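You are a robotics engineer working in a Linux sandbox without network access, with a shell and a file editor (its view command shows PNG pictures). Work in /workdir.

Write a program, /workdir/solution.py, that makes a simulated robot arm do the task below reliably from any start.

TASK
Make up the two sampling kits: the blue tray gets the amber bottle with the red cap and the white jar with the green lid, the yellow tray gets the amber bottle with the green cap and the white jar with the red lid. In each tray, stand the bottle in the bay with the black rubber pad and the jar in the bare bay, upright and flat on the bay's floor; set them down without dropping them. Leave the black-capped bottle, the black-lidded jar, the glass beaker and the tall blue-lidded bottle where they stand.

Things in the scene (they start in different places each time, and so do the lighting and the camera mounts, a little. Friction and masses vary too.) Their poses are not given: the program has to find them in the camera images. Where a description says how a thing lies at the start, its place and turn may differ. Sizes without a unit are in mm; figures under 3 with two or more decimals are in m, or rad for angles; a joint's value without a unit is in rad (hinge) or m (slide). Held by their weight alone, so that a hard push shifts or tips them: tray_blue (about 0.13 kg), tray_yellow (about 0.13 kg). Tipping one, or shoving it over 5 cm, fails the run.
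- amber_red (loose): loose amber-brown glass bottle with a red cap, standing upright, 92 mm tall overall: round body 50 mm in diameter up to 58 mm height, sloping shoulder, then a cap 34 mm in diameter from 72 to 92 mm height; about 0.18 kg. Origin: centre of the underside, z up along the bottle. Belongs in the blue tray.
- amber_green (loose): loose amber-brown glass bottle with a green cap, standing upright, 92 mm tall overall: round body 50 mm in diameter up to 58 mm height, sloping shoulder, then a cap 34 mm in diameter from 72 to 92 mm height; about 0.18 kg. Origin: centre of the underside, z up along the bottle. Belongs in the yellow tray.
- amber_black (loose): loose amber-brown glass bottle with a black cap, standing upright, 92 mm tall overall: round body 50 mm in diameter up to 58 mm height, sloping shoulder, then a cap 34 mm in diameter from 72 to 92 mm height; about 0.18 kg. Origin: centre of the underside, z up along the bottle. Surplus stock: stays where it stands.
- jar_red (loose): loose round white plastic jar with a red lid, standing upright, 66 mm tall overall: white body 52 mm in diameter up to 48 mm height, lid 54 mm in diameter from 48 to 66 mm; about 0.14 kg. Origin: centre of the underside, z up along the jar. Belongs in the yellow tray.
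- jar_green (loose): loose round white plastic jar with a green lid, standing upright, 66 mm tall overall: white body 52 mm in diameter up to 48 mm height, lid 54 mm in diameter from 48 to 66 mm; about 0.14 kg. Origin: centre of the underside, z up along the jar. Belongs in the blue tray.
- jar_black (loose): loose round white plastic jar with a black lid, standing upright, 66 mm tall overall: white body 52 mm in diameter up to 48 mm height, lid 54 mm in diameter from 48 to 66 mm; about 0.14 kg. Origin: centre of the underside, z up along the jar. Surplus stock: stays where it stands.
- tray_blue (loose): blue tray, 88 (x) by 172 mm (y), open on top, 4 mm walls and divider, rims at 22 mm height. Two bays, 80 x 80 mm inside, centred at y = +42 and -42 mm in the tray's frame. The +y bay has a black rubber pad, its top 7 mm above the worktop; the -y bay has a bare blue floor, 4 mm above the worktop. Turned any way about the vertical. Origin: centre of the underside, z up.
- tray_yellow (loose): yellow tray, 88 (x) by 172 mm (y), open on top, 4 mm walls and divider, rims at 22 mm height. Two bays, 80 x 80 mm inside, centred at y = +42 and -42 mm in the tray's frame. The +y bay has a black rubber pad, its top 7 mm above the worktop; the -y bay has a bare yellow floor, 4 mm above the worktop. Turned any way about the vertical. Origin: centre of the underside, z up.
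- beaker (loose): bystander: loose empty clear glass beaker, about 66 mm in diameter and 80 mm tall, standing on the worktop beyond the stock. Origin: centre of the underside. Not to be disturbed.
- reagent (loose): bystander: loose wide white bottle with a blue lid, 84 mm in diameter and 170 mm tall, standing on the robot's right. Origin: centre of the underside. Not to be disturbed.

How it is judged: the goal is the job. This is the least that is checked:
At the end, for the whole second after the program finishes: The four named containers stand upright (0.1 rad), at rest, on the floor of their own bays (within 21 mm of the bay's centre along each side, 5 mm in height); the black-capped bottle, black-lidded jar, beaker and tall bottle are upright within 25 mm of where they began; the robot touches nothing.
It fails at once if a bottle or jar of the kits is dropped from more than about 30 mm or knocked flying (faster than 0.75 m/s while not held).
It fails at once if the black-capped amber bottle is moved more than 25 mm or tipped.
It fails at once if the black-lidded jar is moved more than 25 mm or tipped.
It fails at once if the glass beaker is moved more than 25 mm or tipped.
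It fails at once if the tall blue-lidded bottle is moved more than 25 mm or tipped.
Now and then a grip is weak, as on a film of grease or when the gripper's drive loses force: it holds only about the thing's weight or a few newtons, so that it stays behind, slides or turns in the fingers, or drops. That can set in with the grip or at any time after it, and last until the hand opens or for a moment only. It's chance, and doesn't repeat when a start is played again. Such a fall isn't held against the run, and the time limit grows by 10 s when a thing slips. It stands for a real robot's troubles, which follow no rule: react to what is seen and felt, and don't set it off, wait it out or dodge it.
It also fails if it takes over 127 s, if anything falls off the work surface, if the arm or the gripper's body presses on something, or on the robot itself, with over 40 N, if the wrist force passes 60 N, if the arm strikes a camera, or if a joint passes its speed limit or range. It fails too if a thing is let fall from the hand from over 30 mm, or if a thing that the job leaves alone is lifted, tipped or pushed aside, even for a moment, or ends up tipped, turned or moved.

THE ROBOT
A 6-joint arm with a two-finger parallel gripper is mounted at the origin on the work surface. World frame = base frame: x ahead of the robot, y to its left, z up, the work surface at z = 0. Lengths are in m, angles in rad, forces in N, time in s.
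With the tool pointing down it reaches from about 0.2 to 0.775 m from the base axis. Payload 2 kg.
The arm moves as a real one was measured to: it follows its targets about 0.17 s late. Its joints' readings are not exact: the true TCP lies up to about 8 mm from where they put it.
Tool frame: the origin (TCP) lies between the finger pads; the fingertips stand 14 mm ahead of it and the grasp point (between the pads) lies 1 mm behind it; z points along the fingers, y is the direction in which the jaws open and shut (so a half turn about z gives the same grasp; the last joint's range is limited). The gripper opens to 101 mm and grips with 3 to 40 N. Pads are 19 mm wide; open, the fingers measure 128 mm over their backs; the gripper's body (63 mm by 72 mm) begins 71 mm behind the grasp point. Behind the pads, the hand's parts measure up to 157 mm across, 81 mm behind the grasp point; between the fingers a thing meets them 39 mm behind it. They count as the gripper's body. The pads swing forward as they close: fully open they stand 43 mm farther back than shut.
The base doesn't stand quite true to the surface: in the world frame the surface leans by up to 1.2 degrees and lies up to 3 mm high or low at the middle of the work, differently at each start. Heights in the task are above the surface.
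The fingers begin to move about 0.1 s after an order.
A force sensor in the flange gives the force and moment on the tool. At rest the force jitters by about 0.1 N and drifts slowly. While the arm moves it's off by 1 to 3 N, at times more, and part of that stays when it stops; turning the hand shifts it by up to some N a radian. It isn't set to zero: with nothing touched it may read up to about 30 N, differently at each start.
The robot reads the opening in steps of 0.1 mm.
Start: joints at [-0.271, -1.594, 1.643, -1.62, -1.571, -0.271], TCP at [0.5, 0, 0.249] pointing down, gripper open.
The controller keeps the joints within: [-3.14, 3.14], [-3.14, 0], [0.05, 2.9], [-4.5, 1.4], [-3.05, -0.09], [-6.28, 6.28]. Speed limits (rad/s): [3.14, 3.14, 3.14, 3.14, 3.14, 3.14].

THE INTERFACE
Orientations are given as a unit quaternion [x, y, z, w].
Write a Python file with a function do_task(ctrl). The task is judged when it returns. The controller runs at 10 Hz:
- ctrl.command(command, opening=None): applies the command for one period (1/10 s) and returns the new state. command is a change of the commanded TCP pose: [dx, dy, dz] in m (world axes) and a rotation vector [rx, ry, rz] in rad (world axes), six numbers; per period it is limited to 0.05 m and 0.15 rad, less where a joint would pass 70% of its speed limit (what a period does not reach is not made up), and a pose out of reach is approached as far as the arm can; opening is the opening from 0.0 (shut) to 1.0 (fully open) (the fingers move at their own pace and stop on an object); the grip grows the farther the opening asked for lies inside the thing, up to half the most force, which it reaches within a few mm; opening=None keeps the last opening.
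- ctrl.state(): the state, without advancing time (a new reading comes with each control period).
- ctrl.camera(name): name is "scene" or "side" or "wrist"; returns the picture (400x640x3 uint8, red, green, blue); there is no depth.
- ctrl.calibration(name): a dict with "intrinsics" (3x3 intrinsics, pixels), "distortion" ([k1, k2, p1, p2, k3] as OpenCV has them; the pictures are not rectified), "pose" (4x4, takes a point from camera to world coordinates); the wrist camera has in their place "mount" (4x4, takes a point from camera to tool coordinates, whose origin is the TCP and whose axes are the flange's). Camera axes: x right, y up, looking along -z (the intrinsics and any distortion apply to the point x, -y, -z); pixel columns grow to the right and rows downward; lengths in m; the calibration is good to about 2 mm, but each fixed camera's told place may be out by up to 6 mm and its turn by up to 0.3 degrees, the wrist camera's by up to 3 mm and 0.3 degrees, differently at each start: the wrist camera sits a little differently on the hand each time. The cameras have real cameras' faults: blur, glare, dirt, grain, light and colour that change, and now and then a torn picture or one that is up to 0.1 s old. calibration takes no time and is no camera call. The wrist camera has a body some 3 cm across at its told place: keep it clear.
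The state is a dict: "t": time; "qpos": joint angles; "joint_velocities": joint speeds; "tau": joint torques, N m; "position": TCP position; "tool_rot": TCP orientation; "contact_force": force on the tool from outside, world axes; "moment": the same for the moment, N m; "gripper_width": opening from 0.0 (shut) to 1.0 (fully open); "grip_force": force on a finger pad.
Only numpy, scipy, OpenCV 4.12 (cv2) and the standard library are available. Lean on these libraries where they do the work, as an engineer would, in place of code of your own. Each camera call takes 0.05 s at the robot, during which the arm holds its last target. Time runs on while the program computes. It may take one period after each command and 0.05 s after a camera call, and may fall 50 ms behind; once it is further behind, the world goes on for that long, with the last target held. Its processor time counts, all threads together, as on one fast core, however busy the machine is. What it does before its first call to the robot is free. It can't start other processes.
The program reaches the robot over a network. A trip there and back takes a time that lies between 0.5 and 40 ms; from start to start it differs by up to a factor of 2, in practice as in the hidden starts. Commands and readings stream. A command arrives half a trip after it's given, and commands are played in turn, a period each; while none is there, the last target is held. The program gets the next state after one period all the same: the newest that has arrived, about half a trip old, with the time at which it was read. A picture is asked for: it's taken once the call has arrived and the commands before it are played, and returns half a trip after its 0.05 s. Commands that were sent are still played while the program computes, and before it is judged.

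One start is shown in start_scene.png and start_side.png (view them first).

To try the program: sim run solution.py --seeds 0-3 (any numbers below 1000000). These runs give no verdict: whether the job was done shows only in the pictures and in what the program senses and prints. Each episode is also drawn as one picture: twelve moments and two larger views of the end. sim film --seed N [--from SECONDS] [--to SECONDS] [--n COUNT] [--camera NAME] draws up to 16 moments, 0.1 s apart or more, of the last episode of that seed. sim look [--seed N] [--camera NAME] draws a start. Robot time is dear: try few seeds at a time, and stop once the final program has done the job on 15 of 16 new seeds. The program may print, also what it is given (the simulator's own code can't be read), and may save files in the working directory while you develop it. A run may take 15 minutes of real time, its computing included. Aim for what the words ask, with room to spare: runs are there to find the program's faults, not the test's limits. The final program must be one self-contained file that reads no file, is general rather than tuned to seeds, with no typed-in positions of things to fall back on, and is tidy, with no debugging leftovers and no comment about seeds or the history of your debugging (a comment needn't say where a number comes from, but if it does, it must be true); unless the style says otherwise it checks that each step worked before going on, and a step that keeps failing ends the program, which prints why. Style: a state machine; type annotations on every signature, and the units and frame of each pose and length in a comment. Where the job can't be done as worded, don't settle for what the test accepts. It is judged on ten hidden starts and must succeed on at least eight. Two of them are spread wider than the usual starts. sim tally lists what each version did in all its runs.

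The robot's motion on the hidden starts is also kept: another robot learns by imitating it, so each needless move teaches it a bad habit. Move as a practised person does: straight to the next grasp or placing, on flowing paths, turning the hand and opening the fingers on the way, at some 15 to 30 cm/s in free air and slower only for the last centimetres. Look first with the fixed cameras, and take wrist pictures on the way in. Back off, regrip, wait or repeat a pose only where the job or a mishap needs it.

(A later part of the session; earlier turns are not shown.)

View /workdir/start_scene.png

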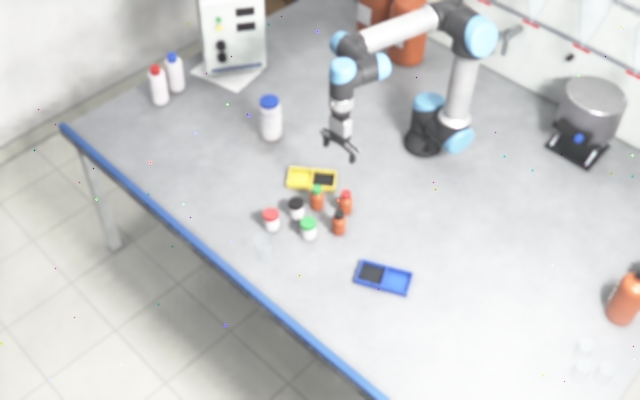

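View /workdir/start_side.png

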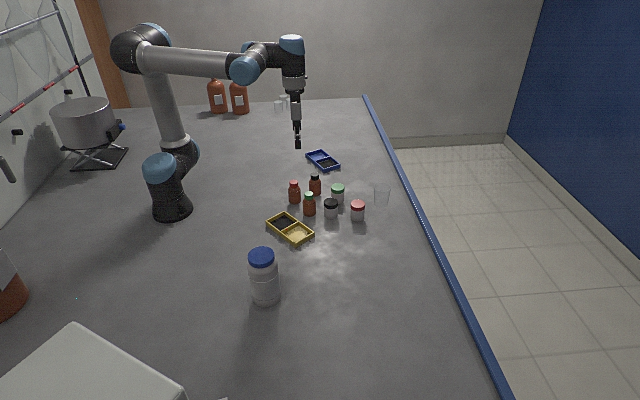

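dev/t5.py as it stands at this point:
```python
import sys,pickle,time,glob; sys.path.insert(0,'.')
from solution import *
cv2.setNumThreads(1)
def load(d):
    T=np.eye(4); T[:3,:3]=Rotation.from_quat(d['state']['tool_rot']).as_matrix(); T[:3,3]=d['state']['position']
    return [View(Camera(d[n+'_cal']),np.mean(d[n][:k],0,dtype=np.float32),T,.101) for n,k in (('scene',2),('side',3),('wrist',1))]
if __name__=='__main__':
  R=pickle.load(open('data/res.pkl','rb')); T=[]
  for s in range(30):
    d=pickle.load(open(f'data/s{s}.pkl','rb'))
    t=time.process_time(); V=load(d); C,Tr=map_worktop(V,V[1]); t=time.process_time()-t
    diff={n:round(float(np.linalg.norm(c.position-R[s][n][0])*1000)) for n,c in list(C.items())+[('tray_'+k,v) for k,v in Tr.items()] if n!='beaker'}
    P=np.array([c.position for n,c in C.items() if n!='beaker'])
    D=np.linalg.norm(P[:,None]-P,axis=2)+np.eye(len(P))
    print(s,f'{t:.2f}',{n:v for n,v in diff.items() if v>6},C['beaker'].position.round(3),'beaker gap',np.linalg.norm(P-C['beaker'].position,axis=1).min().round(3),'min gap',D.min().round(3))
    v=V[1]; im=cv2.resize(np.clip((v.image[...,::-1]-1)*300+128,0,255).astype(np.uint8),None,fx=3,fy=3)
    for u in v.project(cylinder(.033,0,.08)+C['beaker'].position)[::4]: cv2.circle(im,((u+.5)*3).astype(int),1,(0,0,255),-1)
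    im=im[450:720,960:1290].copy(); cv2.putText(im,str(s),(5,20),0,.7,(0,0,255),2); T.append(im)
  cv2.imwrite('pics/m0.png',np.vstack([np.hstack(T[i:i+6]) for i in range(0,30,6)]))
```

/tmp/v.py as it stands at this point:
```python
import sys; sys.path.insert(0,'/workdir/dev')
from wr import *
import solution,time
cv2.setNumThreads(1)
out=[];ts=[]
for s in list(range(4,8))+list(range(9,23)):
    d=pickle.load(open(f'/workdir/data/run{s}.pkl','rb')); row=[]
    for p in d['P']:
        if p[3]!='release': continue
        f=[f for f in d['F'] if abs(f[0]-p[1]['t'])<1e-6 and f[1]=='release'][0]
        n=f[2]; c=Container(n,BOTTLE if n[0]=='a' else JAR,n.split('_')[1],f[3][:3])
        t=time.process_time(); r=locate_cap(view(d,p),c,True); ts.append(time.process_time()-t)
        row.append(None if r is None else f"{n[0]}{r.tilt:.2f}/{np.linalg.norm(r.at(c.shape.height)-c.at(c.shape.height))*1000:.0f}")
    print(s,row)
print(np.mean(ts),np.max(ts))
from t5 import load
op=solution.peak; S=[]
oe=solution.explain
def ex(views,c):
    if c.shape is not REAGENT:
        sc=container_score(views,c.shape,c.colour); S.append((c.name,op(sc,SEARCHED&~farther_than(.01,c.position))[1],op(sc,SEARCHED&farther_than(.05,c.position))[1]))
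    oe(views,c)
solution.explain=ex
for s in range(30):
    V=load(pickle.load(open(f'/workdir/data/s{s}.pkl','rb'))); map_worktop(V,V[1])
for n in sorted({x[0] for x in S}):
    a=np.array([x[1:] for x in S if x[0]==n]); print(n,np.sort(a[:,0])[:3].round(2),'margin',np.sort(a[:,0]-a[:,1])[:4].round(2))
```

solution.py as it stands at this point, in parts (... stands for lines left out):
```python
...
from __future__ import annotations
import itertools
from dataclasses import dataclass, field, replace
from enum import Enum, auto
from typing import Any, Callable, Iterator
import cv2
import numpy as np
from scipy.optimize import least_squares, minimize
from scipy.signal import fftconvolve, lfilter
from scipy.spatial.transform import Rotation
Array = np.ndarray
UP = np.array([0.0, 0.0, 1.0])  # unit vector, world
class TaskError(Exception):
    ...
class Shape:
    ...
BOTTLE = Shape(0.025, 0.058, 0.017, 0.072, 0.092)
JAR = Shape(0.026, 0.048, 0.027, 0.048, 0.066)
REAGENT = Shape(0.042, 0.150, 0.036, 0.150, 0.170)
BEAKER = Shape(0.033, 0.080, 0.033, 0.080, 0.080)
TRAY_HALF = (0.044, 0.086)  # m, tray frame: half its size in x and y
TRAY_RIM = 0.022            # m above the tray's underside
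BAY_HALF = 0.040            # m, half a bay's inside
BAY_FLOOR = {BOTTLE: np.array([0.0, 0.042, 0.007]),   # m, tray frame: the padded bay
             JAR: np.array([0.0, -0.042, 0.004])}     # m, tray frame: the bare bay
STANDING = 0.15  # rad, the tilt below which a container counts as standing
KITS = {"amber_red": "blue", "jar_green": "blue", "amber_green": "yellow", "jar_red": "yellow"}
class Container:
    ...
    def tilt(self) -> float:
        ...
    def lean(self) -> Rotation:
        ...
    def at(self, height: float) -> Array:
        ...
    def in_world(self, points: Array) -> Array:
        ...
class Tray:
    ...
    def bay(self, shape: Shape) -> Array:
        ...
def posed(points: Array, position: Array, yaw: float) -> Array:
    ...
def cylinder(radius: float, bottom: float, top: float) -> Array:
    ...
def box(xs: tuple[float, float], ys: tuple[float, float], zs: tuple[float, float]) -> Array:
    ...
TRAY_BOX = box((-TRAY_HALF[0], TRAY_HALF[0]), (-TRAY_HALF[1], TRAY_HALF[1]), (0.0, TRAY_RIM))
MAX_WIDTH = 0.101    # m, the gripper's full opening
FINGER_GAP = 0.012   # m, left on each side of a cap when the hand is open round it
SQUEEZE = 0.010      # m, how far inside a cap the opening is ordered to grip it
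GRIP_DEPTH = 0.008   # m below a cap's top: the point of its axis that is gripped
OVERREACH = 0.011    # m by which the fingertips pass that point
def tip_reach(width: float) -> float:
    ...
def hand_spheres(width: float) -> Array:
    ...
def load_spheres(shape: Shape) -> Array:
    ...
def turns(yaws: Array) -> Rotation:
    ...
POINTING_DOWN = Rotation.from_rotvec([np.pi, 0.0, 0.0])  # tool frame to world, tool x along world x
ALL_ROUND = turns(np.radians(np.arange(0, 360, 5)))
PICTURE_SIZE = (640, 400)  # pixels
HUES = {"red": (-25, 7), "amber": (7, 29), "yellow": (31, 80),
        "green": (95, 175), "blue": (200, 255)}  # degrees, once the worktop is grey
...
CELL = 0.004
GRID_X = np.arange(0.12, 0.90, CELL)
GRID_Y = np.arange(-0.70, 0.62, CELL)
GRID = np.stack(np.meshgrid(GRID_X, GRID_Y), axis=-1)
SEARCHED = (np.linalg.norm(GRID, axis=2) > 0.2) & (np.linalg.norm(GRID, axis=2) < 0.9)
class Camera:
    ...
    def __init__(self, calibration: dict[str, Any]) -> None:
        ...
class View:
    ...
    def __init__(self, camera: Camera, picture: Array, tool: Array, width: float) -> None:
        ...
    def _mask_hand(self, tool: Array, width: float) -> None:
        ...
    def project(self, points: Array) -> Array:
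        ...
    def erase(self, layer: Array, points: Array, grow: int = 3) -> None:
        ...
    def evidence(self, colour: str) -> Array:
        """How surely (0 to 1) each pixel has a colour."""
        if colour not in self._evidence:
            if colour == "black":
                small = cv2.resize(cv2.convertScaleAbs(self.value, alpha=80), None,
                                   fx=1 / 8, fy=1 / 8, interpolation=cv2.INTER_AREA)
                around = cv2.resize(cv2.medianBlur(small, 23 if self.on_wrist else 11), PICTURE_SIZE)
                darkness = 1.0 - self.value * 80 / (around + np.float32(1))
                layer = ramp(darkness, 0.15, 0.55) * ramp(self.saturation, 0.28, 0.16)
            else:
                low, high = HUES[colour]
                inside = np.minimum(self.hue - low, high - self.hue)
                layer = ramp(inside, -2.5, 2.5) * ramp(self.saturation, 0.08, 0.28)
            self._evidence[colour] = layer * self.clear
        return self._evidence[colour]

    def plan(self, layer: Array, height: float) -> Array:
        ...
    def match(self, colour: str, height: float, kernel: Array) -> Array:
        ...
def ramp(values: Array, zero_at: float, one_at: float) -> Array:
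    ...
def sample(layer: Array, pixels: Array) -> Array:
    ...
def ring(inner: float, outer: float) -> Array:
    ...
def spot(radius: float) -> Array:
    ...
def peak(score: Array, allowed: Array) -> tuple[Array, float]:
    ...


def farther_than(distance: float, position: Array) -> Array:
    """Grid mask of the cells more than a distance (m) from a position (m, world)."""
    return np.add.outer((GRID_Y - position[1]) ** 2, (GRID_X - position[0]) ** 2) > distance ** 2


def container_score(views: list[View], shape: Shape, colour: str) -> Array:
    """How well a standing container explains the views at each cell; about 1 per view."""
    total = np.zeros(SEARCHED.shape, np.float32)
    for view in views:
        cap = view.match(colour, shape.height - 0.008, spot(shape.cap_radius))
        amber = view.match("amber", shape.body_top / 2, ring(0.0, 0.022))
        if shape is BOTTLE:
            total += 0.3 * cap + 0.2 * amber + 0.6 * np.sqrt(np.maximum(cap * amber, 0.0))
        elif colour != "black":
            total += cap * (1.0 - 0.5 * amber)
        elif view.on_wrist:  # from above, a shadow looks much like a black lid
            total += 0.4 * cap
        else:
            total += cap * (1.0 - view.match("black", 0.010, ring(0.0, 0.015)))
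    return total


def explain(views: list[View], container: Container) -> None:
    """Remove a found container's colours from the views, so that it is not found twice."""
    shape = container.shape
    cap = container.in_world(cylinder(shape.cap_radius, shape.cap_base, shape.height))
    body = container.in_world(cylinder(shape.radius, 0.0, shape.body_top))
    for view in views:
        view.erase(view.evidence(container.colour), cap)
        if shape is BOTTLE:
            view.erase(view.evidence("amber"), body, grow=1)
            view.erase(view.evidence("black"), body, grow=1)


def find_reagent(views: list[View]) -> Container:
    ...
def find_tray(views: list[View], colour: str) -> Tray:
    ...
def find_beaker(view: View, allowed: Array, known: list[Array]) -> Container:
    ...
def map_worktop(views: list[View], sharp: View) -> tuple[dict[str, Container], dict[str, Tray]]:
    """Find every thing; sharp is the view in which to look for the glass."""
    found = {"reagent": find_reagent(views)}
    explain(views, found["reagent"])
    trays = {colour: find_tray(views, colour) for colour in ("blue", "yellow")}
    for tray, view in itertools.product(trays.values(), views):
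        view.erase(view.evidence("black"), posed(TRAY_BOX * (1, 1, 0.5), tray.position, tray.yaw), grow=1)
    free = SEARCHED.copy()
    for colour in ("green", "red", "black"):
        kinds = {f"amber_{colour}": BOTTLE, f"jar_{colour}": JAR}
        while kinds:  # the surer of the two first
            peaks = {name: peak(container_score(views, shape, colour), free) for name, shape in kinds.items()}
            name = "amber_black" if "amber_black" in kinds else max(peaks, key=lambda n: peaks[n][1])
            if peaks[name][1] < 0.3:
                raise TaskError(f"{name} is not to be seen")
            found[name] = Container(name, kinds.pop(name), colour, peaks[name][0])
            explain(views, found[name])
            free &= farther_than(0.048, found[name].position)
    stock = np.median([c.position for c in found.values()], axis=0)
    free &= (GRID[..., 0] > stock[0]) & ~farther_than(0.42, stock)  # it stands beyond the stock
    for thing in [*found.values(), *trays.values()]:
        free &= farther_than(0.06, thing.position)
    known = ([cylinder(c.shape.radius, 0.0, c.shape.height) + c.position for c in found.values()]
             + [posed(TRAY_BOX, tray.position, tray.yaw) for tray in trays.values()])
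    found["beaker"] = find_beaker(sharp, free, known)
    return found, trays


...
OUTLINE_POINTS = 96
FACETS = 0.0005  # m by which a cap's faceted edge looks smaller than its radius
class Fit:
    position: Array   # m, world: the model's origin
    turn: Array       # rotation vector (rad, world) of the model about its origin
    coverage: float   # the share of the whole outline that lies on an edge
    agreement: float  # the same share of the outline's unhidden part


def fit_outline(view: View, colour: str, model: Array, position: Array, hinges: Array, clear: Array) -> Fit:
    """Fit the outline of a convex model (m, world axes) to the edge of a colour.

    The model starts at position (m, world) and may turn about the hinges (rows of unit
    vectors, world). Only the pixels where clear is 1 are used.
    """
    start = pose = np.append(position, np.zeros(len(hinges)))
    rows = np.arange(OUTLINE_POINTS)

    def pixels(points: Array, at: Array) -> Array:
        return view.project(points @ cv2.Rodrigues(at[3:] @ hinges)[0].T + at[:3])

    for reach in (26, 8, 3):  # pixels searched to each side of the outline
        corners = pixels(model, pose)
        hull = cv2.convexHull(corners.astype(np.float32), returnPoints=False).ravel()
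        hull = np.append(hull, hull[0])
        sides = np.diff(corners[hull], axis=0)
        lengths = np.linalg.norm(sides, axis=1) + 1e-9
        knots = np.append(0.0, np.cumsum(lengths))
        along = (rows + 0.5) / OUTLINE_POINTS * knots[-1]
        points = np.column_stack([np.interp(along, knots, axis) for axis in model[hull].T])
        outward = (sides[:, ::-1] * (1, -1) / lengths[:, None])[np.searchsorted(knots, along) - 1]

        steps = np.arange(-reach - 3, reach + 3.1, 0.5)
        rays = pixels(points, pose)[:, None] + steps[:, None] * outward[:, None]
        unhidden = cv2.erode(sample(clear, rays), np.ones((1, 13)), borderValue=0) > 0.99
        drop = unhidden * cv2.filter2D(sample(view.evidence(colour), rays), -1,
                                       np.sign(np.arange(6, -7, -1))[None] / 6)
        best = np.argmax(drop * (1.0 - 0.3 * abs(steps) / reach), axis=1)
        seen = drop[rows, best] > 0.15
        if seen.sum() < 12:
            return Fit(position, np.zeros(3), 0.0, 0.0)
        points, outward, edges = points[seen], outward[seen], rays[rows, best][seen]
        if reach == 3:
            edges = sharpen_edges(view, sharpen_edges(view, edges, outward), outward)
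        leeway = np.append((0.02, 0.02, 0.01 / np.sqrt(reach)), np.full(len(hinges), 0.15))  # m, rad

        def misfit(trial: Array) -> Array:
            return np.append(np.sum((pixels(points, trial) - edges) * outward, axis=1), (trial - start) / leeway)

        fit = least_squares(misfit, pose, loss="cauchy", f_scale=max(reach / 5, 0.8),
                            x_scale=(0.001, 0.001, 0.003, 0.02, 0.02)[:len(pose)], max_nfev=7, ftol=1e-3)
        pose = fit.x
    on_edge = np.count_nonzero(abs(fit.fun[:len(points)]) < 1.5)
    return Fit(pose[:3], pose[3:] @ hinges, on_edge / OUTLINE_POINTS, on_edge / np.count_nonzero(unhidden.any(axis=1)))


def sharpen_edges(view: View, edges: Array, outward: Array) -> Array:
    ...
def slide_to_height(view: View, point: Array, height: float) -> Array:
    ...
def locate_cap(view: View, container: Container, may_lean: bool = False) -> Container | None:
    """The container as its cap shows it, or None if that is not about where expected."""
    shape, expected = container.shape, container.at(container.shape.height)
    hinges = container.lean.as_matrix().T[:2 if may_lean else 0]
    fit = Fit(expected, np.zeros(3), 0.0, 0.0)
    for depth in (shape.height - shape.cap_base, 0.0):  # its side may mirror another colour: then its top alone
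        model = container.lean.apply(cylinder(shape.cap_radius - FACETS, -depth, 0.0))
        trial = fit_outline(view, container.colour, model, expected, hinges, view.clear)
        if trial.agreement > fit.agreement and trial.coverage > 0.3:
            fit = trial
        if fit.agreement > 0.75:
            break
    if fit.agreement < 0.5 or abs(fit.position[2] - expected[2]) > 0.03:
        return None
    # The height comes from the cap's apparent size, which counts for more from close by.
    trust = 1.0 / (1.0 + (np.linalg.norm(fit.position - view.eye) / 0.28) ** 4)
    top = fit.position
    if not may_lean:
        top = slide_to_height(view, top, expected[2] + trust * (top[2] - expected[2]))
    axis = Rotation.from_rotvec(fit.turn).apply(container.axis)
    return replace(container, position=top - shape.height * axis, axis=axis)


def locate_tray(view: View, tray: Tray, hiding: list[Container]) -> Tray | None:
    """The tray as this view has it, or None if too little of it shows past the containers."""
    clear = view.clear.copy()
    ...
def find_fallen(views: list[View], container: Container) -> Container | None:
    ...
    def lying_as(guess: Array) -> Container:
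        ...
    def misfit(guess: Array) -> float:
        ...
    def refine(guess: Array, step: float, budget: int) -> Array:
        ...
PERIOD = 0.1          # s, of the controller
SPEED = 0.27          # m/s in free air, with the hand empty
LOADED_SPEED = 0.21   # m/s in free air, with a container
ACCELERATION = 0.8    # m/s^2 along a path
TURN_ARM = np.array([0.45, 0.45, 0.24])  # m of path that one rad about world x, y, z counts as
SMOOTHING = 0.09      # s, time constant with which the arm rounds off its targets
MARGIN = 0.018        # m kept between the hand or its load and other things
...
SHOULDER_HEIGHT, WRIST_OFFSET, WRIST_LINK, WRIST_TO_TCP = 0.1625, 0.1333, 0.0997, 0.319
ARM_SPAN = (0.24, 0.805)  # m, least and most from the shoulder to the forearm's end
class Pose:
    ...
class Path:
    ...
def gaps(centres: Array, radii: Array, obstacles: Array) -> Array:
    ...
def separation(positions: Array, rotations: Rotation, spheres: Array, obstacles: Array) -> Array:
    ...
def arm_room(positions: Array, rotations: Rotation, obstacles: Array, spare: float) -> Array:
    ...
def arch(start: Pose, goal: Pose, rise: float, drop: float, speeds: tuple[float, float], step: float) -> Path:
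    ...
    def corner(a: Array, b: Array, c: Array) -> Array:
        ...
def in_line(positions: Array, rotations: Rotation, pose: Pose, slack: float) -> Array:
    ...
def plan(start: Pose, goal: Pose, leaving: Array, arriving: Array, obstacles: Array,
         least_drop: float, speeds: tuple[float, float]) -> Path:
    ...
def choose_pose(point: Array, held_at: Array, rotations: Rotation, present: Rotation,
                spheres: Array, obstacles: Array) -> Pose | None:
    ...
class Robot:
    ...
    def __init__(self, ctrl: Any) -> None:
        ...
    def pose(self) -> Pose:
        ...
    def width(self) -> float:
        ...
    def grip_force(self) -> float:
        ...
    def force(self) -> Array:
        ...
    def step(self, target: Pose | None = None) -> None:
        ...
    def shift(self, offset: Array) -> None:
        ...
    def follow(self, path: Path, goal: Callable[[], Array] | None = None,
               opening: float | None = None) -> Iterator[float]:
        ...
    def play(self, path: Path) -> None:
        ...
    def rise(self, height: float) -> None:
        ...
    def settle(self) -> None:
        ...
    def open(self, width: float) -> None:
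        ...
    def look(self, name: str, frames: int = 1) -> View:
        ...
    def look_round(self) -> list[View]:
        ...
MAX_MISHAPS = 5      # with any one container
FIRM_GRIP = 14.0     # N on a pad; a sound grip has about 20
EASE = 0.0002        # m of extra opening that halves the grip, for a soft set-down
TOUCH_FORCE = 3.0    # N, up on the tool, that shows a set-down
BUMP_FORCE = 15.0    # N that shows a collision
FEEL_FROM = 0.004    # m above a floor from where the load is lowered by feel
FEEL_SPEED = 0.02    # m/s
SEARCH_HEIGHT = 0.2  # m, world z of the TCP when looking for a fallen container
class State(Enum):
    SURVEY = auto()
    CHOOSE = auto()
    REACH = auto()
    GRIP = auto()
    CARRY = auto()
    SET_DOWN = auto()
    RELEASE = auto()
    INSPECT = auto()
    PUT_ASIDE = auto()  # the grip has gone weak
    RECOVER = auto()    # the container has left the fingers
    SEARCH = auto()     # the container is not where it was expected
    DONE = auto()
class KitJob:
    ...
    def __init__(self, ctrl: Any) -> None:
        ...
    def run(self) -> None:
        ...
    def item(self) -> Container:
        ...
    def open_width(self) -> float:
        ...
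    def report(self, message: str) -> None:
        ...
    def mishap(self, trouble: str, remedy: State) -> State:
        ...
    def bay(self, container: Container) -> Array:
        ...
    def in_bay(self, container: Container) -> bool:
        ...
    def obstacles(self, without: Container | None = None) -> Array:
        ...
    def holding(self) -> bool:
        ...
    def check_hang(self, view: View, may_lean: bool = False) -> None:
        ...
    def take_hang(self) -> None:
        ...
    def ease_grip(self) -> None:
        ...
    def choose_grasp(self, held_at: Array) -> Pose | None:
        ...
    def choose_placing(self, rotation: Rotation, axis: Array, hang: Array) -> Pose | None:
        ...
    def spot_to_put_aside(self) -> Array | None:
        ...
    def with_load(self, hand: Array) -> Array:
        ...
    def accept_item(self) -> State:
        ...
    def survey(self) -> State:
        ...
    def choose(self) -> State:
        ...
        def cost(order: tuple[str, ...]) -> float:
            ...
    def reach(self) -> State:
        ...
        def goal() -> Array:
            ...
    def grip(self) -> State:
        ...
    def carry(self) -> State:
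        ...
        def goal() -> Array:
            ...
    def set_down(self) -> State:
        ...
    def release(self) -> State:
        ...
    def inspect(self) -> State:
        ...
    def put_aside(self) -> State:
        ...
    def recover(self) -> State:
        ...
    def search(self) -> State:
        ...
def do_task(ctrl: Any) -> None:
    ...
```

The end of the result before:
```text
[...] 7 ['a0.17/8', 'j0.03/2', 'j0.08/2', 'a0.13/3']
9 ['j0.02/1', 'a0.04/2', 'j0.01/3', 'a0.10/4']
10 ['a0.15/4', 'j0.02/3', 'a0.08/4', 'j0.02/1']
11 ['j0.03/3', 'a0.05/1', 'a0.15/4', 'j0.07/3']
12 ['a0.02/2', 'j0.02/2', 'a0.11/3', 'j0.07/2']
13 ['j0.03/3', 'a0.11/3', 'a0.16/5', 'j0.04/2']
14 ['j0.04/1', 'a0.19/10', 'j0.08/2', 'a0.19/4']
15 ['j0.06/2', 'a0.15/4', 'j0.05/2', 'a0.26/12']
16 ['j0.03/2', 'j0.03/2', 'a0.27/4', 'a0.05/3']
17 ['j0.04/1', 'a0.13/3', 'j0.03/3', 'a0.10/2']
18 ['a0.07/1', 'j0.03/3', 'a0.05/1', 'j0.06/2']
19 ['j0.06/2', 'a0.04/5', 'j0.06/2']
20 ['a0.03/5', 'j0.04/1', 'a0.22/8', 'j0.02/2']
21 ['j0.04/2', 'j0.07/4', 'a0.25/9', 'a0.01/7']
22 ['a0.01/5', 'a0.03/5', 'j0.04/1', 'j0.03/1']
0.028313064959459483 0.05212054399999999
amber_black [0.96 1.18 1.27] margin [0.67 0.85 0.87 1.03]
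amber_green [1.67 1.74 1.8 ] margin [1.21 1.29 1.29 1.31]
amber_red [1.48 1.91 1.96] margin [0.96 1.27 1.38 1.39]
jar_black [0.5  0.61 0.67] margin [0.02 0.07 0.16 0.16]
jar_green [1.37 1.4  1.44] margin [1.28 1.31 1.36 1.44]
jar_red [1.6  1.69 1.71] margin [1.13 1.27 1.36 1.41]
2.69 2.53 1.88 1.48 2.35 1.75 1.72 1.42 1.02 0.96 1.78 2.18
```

```bash
cd /workdir; python3 - <<'E'
s=open('solution.py').read()
def rep(a,b):
    global s
    assert s.count(a)==1,(s.count(a),a)
    s=s.replace(a,b)
rep("def fit_outline(view: View, colour: str, model: Array, position: Array, hinges: Array, clear: Array) -> Fit:","def fit_outline(view: View, colour: str, model: Array, position: Array, hinges: Array, clear: Array,\n                slack: float = 0.02) -> Fit:")
rep("""    The model starts at position (m, world) and may turn about the hinges (rows of unit
    vectors, world). Only the pixels where clear is 1 are used.""","""    The model starts at position (m, world), is held there as loosely as slack (m) says, and may
    turn about the hinges (rows of unit vectors, world). Only pixels where clear is 1 are used.""")
rep("np.append((0.02, 0.02, 0.01 / np.sqrt(reach)), np.full","np.append((slack, slack, 0.5 * slack / np.sqrt(reach)), np.full")
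rep('''        fit = least_squares(misfit, pose, loss="cauchy", f_scale=max(reach / 5, 0.8),
''','''        fit = least_squares(misfit, pose, loss="cauchy", f_scale=max(reach / 5, 0.8),
''')
rep('''    hinges = container.lean.as_matrix().T[:2 if may_lean else 0]
''','''    across = container.lean.as_matrix().T[:2]  # unit vectors (world) square to its axis
    hinges = across if may_lean and shape is JAR else across[:0]
''')
rep('''    top = fit.position
    if not may_lean:
        top = slide_to_height(view, top, expected[2] + trust * (top[2] - expected[2]))
    axis = Rotation.from_rotvec(fit.turn).apply(container.axis)
''','''    top = fit.position
    if container.tilt < STANDING:
        top = slide_to_height(view, top, expected[2] + trust * (top[2] - expected[2]))
    if may_lean and shape is BOTTLE:  # its cap is too small to show a lean, but its body does
        clear = view.clear.copy()
        view.erase(clear, container.lean.apply(cylinder(0.021, -0.030, 0.0)) + top)
        model = container.lean.apply(cylinder(shape.radius - FACETS, -shape.height, shape.body_top - shape.height))
        fit = fit_outline(view, "amber", model, top, across, clear, slack=0.00005)
    axis = Rotation.from_rotvec(fit.turn).apply(container.axis)
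''')
open('solution.py','w').write(s)
v=open('/tmp/v.py').read()
open('/tmp/v1.py','w').write(v[:v.index('from t5')]+'''
for s in (20,21,22):
    d=pickle.load(open(f'/workdir/data/run{s}.pkl','rb'))
    for p in d['P']:
        f=[f for f in d['F'] if abs(f[0]-p[1]['t'])<1e-6 and f[1]=='reach' and f[2][0]=='a' and f[3][5]<.9]
        if not f: continue
        f=f[0];n=f[2]; c=Container(n,BOTTLE,n.split('_')[1],f[3][:3],f[3][3:])
        r=locate_cap(view(d,p),c,True); print(s,round(f[0],1),c.axis.round(2),None if r is None else (r.axis.round(2),r.position.round(3),r.at(.092).round(3)))
''')
E
OMP_NUM_THREADS=1 python3 /tmp/v1.py
cat > /tmp/v2.py <<'E'
import sys; sys.path.insert(0,'/workdir/dev')
from t5 import *
import solution
op=solution.peak; oe=solution.explain; T=[]; M=[]
def ex(views,c):
    if c.name=='jar_black':
        sc=container_score(views,c.shape,c.colour); a=op(sc,SEARCHED&~farther_than(.01,c.position)); b=op(sc,SEARCHED&farther_than(.05,c.position))
        M.append((round(a[1]-b[1],2),s))
        if a[1]-b[1]<.4:
            print(s,a,b,[[round(op(container_score([v],JAR,'black'),~farther_than(.003,x[0]))[1],2) for v in views] for x in (a,b)])
    oe(views,c)
solution.explain=ex
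for s in range(30):
    V=load(pickle.load(open(f'/workdir/data/s{s}.pkl','rb'))); map_worktop(V,V[1])
print(sorted(M))
E
python3 /tmp/v2.py
```

```text
4 ['j0.21/3', 'a0.01/1', 'a0.02/5', 'j0.01/3', 'j0.01/3']
5 ['a0.02/2', 'j0.03/3', 'j0.04/1', 'a0.02/1']
6 ['a0.03/4', 'j0.01/4', 'j0.01/4', 'j0.04/4', 'j0.06/4', 'a0.03/7']
7 ['a0.02/1', 'j0.03/2', 'j0.08/2', 'a0.02/1']
9 ['j0.02/1', 'a0.01/1', 'j0.01/3', 'a0.05/1']
10 ['a0.01/1', 'j0.02/3', 'a0.00/2', 'j0.02/1']
11 ['j0.03/3', 'a0.01/1', 'a0.02/2', 'j0.07/3']
12 ['a0.02/1', 'j0.02/2', 'a0.04/1', 'j0.07/2']
13 ['j0.03/3', 'a0.01/1', 'a0.01/1', 'j0.04/2']
14 ['j0.04/1', 'a0.02/2', 'j0.08/2', 'a0.02/1']
15 ['j0.06/2', 'a0.02/2', 'j0.05/2', 'a0.01/3']
16 ['j0.03/1', 'j0.03/2', 'a0.02/6', 'a0.01/2']
17 ['j0.04/1', 'a0.03/1', 'j0.03/3', 'a0.02/1']
18 ['a0.11/0', 'j0.03/3', 'a0.02/0', 'j0.06/1']
19 ['j0.06/2', 'a0.01/5', 'j0.06/2']
20 ['a0.12/3', 'j0.04/1', 'a0.03/1', 'j0.02/2']
21 ['j0.04/2', 'j0.07/4', 'a0.02/7', 'a0.02/7']
22 ['a0.02/4', 'a0.15/2', 'j0.04/1', 'j0.03/1']
0.03231655151351349 0.08887952700000012
20 16.7 [-0.74  0.67  0.08] (array([-0.71,  0.69, -0.16]), array([0.492, 0.158, 0.04 ]), array([0.427, 0.221, 0.025]))
20 17.1 [-0.73  0.68 -0.01] (array([-0.73,  0.68,  0.06]), array([0.493, 0.159, 0.032]), array([0.426, 0.222, 0.037]))
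20 17.6 [-0.72  0.69 -0.01] (array([-0.73,  0.68,  0.04]), array([0.493, 0.159, 0.032]), array([0.426, 0.222, 0.035]))
21 30.4 [ 0.17  0.99 -0.02] (array([ 0.16,  0.99, -0.02]), array([ 0.491, -0.275,  0.032]), array([ 0.506, -0.184,  0.03 ]))
21 30.7 [ 0.16  0.99 -0.02] (array([ 0.16,  0.99, -0.03]), array([ 0.492, -0.274,  0.033]), array([ 0.506, -0.183,  0.031]))
21 31.2 [0.16 0.98 0.12] (array([0.16, 0.99, 0.01]), array([ 0.493, -0.269,  0.034]), array([ 0.507, -0.179,  0.035]))
21 41.7 [-0.5   0.86  0.14] (array([-0.52,  0.85,  0.02]), array([0.43 , 0.016, 0.03 ]), array([0.382, 0.094, 0.031]))
21 42.1 [-0.52  0.85 -0.06] (array([-0.53,  0.85, -0.01]), array([0.43 , 0.017, 0.03 ]), array([0.382, 0.095, 0.029]))
21 42.5 [-0.49  0.85  0.17] (array([-0.52,  0.86,  0.04]), array([0.426, 0.024, 0.032]), array([0.379, 0.102, 0.035]))
22 10.2 [-0.16  0.98  0.09] (array([-0.18,  0.98,  0.05]), array([0.517, 0.282, 0.032]), array([0.501, 0.372, 0.036]))
22 10.8 [-0.17  0.99 -0.01] (array([-0.18,  0.98,  0.1 ]), array([0.517, 0.282, 0.029]), array([0.501, 0.372, 0.038]))
22 10.9 [-0.16  0.99 -0.  ] (array([-0.18,  0.98,  0.09]), array([0.517, 0.282, 0.028]), array([0.501, 0.372, 0.037]))
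22 11.3 [-0.16  0.99 -0.01] (array([-0.18,  0.98,  0.08]), array([0.518, 0.281, 0.028]), array([0.501, 0.371, 0.035]))
22 28.5 [ 0.97  0.21 -0.08] (array([ 0.93,  0.2 , -0.29]), array([ 0.558, -0.188,  0.039]), array([ 0.644, -0.17 ,  0.012]))
22 29.0 [ 0.98  0.18 -0.02] (array([ 0.98,  0.18, -0.04]), array([ 0.553, -0.187,  0.027]), array([ 0.643, -0.171,  0.024]))
22 29.4 [ 0.98  0.18 -0.01] (array([ 0.98,  0.18, -0.07]), array([ 0.553, -0.187,  0.028]), array([ 0.644, -0.171,  0.021]))
1 (array([ 0.6  , -0.112,  0.   ]), 0.8572636246681213) (array([ 0.676, -0.08 ,  0.   ]), 0.5594125390052795) [[0.26, 0.53, 0.07], [0.34, 0.22, 0.0]]
2 (array([ 0.608, -0.04 ,  0.   ]), 0.7783441543579102) (array([0.656, 0.068, 0.   ]), 0.6183038353919983) [[0.57, 0.11, 0.1], [-0.0, 0.62, -0.0]]
8 (array([ 0.672, -0.104,  0.   ]), 0.8219679594039917) (array([0.14 , 0.176, 0.   ]), 0.4722883105278015) [[-0.02, 0.84, -0.0], [0.32, 0.15, 0.0]]
9 (array([ 0.656, -0.076,  0.   ]), 0.6664328575134277) (array([0.592, 0.08 , 0.   ]), 0.5088704824447632) [[0.61, 0.06, -0.0], [0.52, 0.0, -0.01]]
20 (array([ 0.688, -0.004,  0.   ]), 0.6093918681144714) (array([0.148, 0.136, 0.   ]), 0.5896581411361694) [[0.02, 0.59, -0.0], [0.39, 0.2, 0.0]]
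21 (array([0.636, 0.076, 0.   ]), 0.5007836818695068) (array([ 0.664, -0.084,  0.   ]), 0.4314976930618286) [[0.03, 0.48, -0.01], [-0.0, 0.43, -0.0]]
24 (array([0.552, 0.056, 0.   ]), 0.9689968824386597) (array([ 0.536, -0.06 ,  0.   ]), 0.6396693587303162) [[0.64, 0.17, 0.16], [0.06, 0.5, 0.07]]
[(0.02, 20), (0.07, 21), (0.16, 2), (0.16, 9), (0.3, 1), (0.33, 24), (0.35, 8), (0.44, 5), (0.51, 11), (0.6, 12), (0.62, 17), (0.66, 15), (0.67, 4), (0.68, 18), (0.7, 0), (0.74, 26), (0.84, 14), (0.87, 27), (0.88, 6), (0.88, 19), (0.91, 22), (0.94, 10), (0.97, 25), (1.02, 16), (1.06, 28), (1.09, 29), (1.13, 13), (1.17, 3), (1.17, 23), (1.38, 7)]
```

```bash
cd /workdir; python3 - <<'E'
s=open('solution.py').read()
def rep(a,b):
    global s
    assert s.count(a)==1,(s.count(a),a)
    s=s.replace(a,b)
def between(a,b,new):
    global s
    assert s.count(a)==1,a
    i=s.index(a); j=s.index(b,i); s=s[:i]+new+s[j:]
between("def container_score(","def explain(",'''def container_score(views: list[View], shape: Shape, colour: str) -> Array:
    """How well a standing container explains the views at each cell; up to 1 for each view."""
    if shape is JAR and colour == "black":
        return black_jar_score(views)
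    total = np.zeros(SEARCHED.shape, np.float32)
    for view in views:
        cap = view.match(colour, shape.height - 0.008, spot(shape.cap_radius))
        amber = view.match("amber", shape.body_top / 2, ring(0.0, 0.022))
        if shape is BOTTLE:
            total += 0.3 * cap + 0.2 * amber + 0.6 * np.sqrt(np.maximum(cap * amber, 0.0))
        else:
            total += cap * (1.0 - 0.5 * amber)
    return total


def black_jar_score(views: list[View]) -> Array:
    """A black lid on a pale body. Unlike a shadow's, its place is the same in all views
    at the lid's height and not at the worktop's."""
    lids = [view.match("black", JAR.height - 0.008, spot(JAR.cap_radius)).clip(0.0) for view in views]
    bodies = [view.match("black", 0.010, ring(0.0, 0.015)) for view in views]
    alone = sum(lid * (0.3 if view.on_wrist else 1.0 - 0.7 * body) for view, lid, body in zip(views, lids, bodies))
    return alone + sum(0.7 * np.sqrt(a * b) for a, b in itertools.combinations(lids, 2))


''')
rep("ramp(darkness, 0.15, 0.55)","ramp(darkness, 0.15, 0.7)")
rep('''            free &= farther_than(0.048, found[name].position)
    stock = np.median([c.position for c in found.values()], axis=0)
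    free &= (GRID[..., 0] > stock[0]) & ~farther_than(0.42, stock)  # it stands beyond the stock
''','''            free &= farther_than(0.052, found[name].position)
        stock = np.median([c.position for c in found.values() if c.shape is not REAGENT], axis=0)
        if colour == "red":  # what is left is harder to see, and stands near the kits' containers
            free &= ~farther_than(0.42, stock)
    free &= GRID[..., 0] > stock[0]  # the beaker stands beyond the stock
''')
between("    # The height comes from the cap's","    if may_lean and shape is BOTTLE",'''    # Its distance comes from its apparent size; from far off, the expected height counts for more.
    distance = np.linalg.norm(fit.position - view.eye)
    sight, doubt = (fit.position - view.eye) / distance, (distance / 0.28) ** 4
    top = fit.position + sight * (expected[2] - fit.position[2]) * sight[2] * doubt / (1.0 + doubt * sight[2] ** 2)
''')
open('solution.py','w').write(s)
E
python3 /tmp/v2.py;  OMP_NUM_THREADS=1 python3 dev/t5.py | cut -c1-80 | awk '{print}' | head -30
```

```text
8 (array([ 0.672, -0.104,  0.   ]), 0.6366563439369202) (array([0.58 , 0.064, 0.   ]), 0.5815179944038391) [[0.0, 0.64, 0.0], [0.24, 0.02, 0.06]]
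9 (array([ 0.648, -0.092,  0.   ]), 0.7702658176422119) (array([0.596, 0.076, 0.   ]), 0.38238367438316345) [[0.19, 0.35, 0.0], [0.37, 0.0, 0.0]]
20 (array([ 0.52 , -0.064,  0.   ]), 0.774992048740387) (array([0.696, 0.008, 0.   ]), 0.6296338438987732) [[0.11, 0.21, 0.07], [0.12, 0.34, 0.0]]
21 (array([0.628, 0.068, 0.   ]), 0.7053466439247131) (array([ 0.664, -0.084,  0.   ]), 0.31381651759147644) [[0.01, 0.46, 0.02], [0.0, 0.31, 0.0]]
[(0.06, 8), (0.15, 20), (0.39, 9), (0.39, 21), (0.58, 5), (0.61, 17), (0.68, 2), (0.69, 24), (0.77, 1), (0.85, 15), (0.95, 0), (0.95, 6), (0.95, 11), (0.99, 25), (0.99, 26), (1.0, 18), (1.01, 4), (1.02, 27), (1.21, 12), (1.24, 22), (1.5, 19), (1.52, 28), (1.64, 10), (1.67, 14), (1.72, 16), (1.8, 23), (1.82, 29), (1.92, 3), (2.06, 13), (2.35, 7)]
0 0.31 {} [0.784 0.172 0.   ] beaker gap 0.134 min gap 0.088
1 0.29 {} [0.744 0.008 0.   ] beaker gap 0.089 min gap 0.072
2 0.28 {} [0.776 0.    0.   ] beaker gap 0.179 min gap 0.086
3 0.29 {} [0.796 0.08  0.   ] beaker gap 0.116 min gap 0.084
4 0.27 {} [0.804 0.04  0.   ] beaker gap 0.146 min gap 0.089
5 0.26 {} [0.768 0.14  0.   ] beaker gap 0.242 min gap 0.084
6 0.23 {} [ 0.816 -0.104  0.   ] beaker gap 0.187 min gap 0.088
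7 0.23 {} [0.784 0.008 0.   ] beaker gap 0.1 min gap 0.09
8 0.24 {} [0.744 0.04  0.   ] beaker gap 0.102 min gap 0.093
9 0.26 {'jar_black': 16} [0.78  0.116 0.   ] beaker gap 0.168 min gap 0.092
10 0.26 {} [ 0.748 -0.08   0.   ] beaker gap 0.125 min gap 0.084
11 0.24 {} [0.764 0.02  0.   ] beaker gap 0.12 min gap 0.086
12 0.24 {} [0.748 0.12  0.   ] beaker gap 0.128 min gap 0.08
13 0.23 {} [ 0.784 -0.048  0.   ] beaker gap 0.136 min gap 0.104
14 0.24 {} [0.76  0.092 0.   ] beaker gap 0.141 min gap 0.084
15 0.25 {} [ 0.756 -0.068  0.   ] beaker gap 0.081 min gap 0.111
16 0.23 {} [0.808 0.12  0.   ] beaker gap 0.122 min gap 0.089
17 0.28 {} [0.768 0.008 0.   ] beaker gap 0.121 min gap 0.082
18 0.26 {'amber_black': 13} [0.752 0.144 0.   ] beaker gap 0.113 min gap 0.085
19 0.27 {} [0.812 0.    0.   ] beaker gap 0.119 min gap 0.08
20 0.28 {'jar_black': 9} [ 0.8   -0.092  0.   ] beaker gap 0.147 min gap 0.074
21 0.28 {} [ 0.78  -0.064  0.   ] beaker gap 0.111 min gap 0.091
22 0.28 {'amber_black': 9} [ 0.776 -0.088  0.   ] beaker gap 0.161 min gap 0.091
23 0.27 {} [ 0.808 -0.028  0.   ] beaker gap 0.203 min gap 0.097
24 0.26 {} [ 0.732 -0.1    0.   ] beaker gap 0.096 min gap 0.082
25 0.24 {} [0.808 0.048 0.   ] beaker gap 0.122 min gap 0.088
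26 0.24 {} [ 0.804 -0.104  0.   ] beaker gap 0.177 min gap 0.091
27 0.24 {} [ 0.736 -0.112  0.   ] beaker gap 0.129 min gap 0.088
28 0.24 {} [ 0.772 -0.008  0.   ] beaker gap 0.102 min gap 0.089
29 0.23 {} [ 0.78  -0.144  0.   ] beaker gap 0.127 min gap 0.098
```

```bash
cd /workdir; cat > /tmp/v3.py <<'E'
import sys; sys.path.insert(0,'/workdir/dev')
from t5 import *
import solution, itertools
R=pickle.load(open('data/res.pkl','rb')); R[20]['jar_black']=(np.array([.69,0,0]),0,0)
F=[]
ob=solution.black_jar_score
def grab(views):
    f=[]
    for v in views:
        small=cv2.resize(cv2.convertScaleAbs(v.value,alpha=80),None,fx=1/8,fy=1/8,interpolation=cv2.INTER_AREA)
        rel=v.value*80/(cv2.resize(cv2.medianBlur(small,23 if v.on_wrist else 11),PICTURE_SIZE)+np.float32(1))
        white=ramp(rel,.85,1.25)*ramp(v.saturation,.28,.16)*v.clear
        f.append(dict(spot=v.match('black',.058,spot(.027)),disc=v.match('black',.058,ring(0,.027)),body=v.match('black',.01,ring(0,.015)),white=fftconvolve(v.plan(white,.012),ring(0,.016),mode='same')))
    F.append(f); return ob(views)
solution.black_jar_score=grab
FREE=[]
for s in range(30):
    V=load(pickle.load(open(f'/workdir/data/s{s}.pkl','rb'))); n=len(F); C,_=map_worktop(V,V[1]); F[n:]=[F[-1]]
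    fr=SEARCHED&~farther_than(.42,np.median([c.position for c in C.values()],0))
    for k,c in C.items():
        if k not in('jar_black','beaker'): fr&=farther_than(.052,c.position)
    FREE.append(fr)
res=[]
for ws,wb,ww,wp,wside,ws_ in itertools.product((0,.5,1),(0,.7),(0,1,2,4),(0,.7),(1,2),(.3,.7)):
    m=[];e=[]
    for s in range(30):
        L=[(ws*f['spot']+(1-ws)*f['disc']).clip(0) for f in F[s]]
        T=[L[i]*(1-wb*F[s][i]['body']+ww*F[s][i]['white']) for i in (0,1)]+[ws_*L[2]]
        sc=T[0]+wside*T[1]+T[2]+wp*sum(np.sqrt(a*b) for a,b in itertools.combinations(T,2) ) if wp else T[0]+wside*T[1]+T[2]
        p=R[s]['jar_black'][0]; a=peak(sc,FREE[s]&~farther_than(.03,p)); m.append(a[1]/peak(sc,FREE[s]&farther_than(.05,p))[1]); e.append(np.linalg.norm(a[0]-p))
    res.append((np.sort(m)[:3].round(2).tolist(),round(max(e),3),ws,wb,ww,wp,wside,ws_))
for r in sorted(res,reverse=True)[:12]: print(r)
E
python3 /tmp/v3.py 2>/dev/null
```

```text
([1.42, 1.64, 1.64], np.float64(0.02), 0, 0, 1, 0.7, 1, 0.3)
([1.42, 1.44, 1.59], np.float64(0.014), 0, 0, 2, 0.7, 1, 0.7)
([1.41, 1.43, 1.5], np.float64(0.016), 0.5, 0, 2, 0.7, 1, 0.7)
([1.4, 1.44, 1.56], np.float64(0.009), 0, 0.7, 1, 0.7, 1, 0.3)
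([1.4, 1.44, 1.53], np.float64(0.02), 0.5, 0, 1, 0, 1, 0.7)
([1.38, 1.64, 1.71], np.float64(0.016), 0.5, 0, 1, 0.7, 1, 0.3)
([1.38, 1.5, 1.5], np.float64(0.02), 0, 0, 1, 0, 1, 0.7)
([1.38, 1.44, 1.44], np.float64(0.016), 1, 0, 2, 0.7, 1, 0.7)
([1.37, 1.45, 1.53], np.float64(0.006), 0.5, 0.7, 1, 0.7, 1, 0.3)
([1.37, 1.43, 1.53], np.float64(0.02), 1, 0, 1, 0, 1, 0.7)
([1.34, 1.42, 1.45], np.float64(0.016), 1, 0.7, 1, 0.7, 1, 0.3)
([1.33, 1.65, 1.71], np.float64(0.016), 1, 0, 1, 0.7, 1, 0.3)
```

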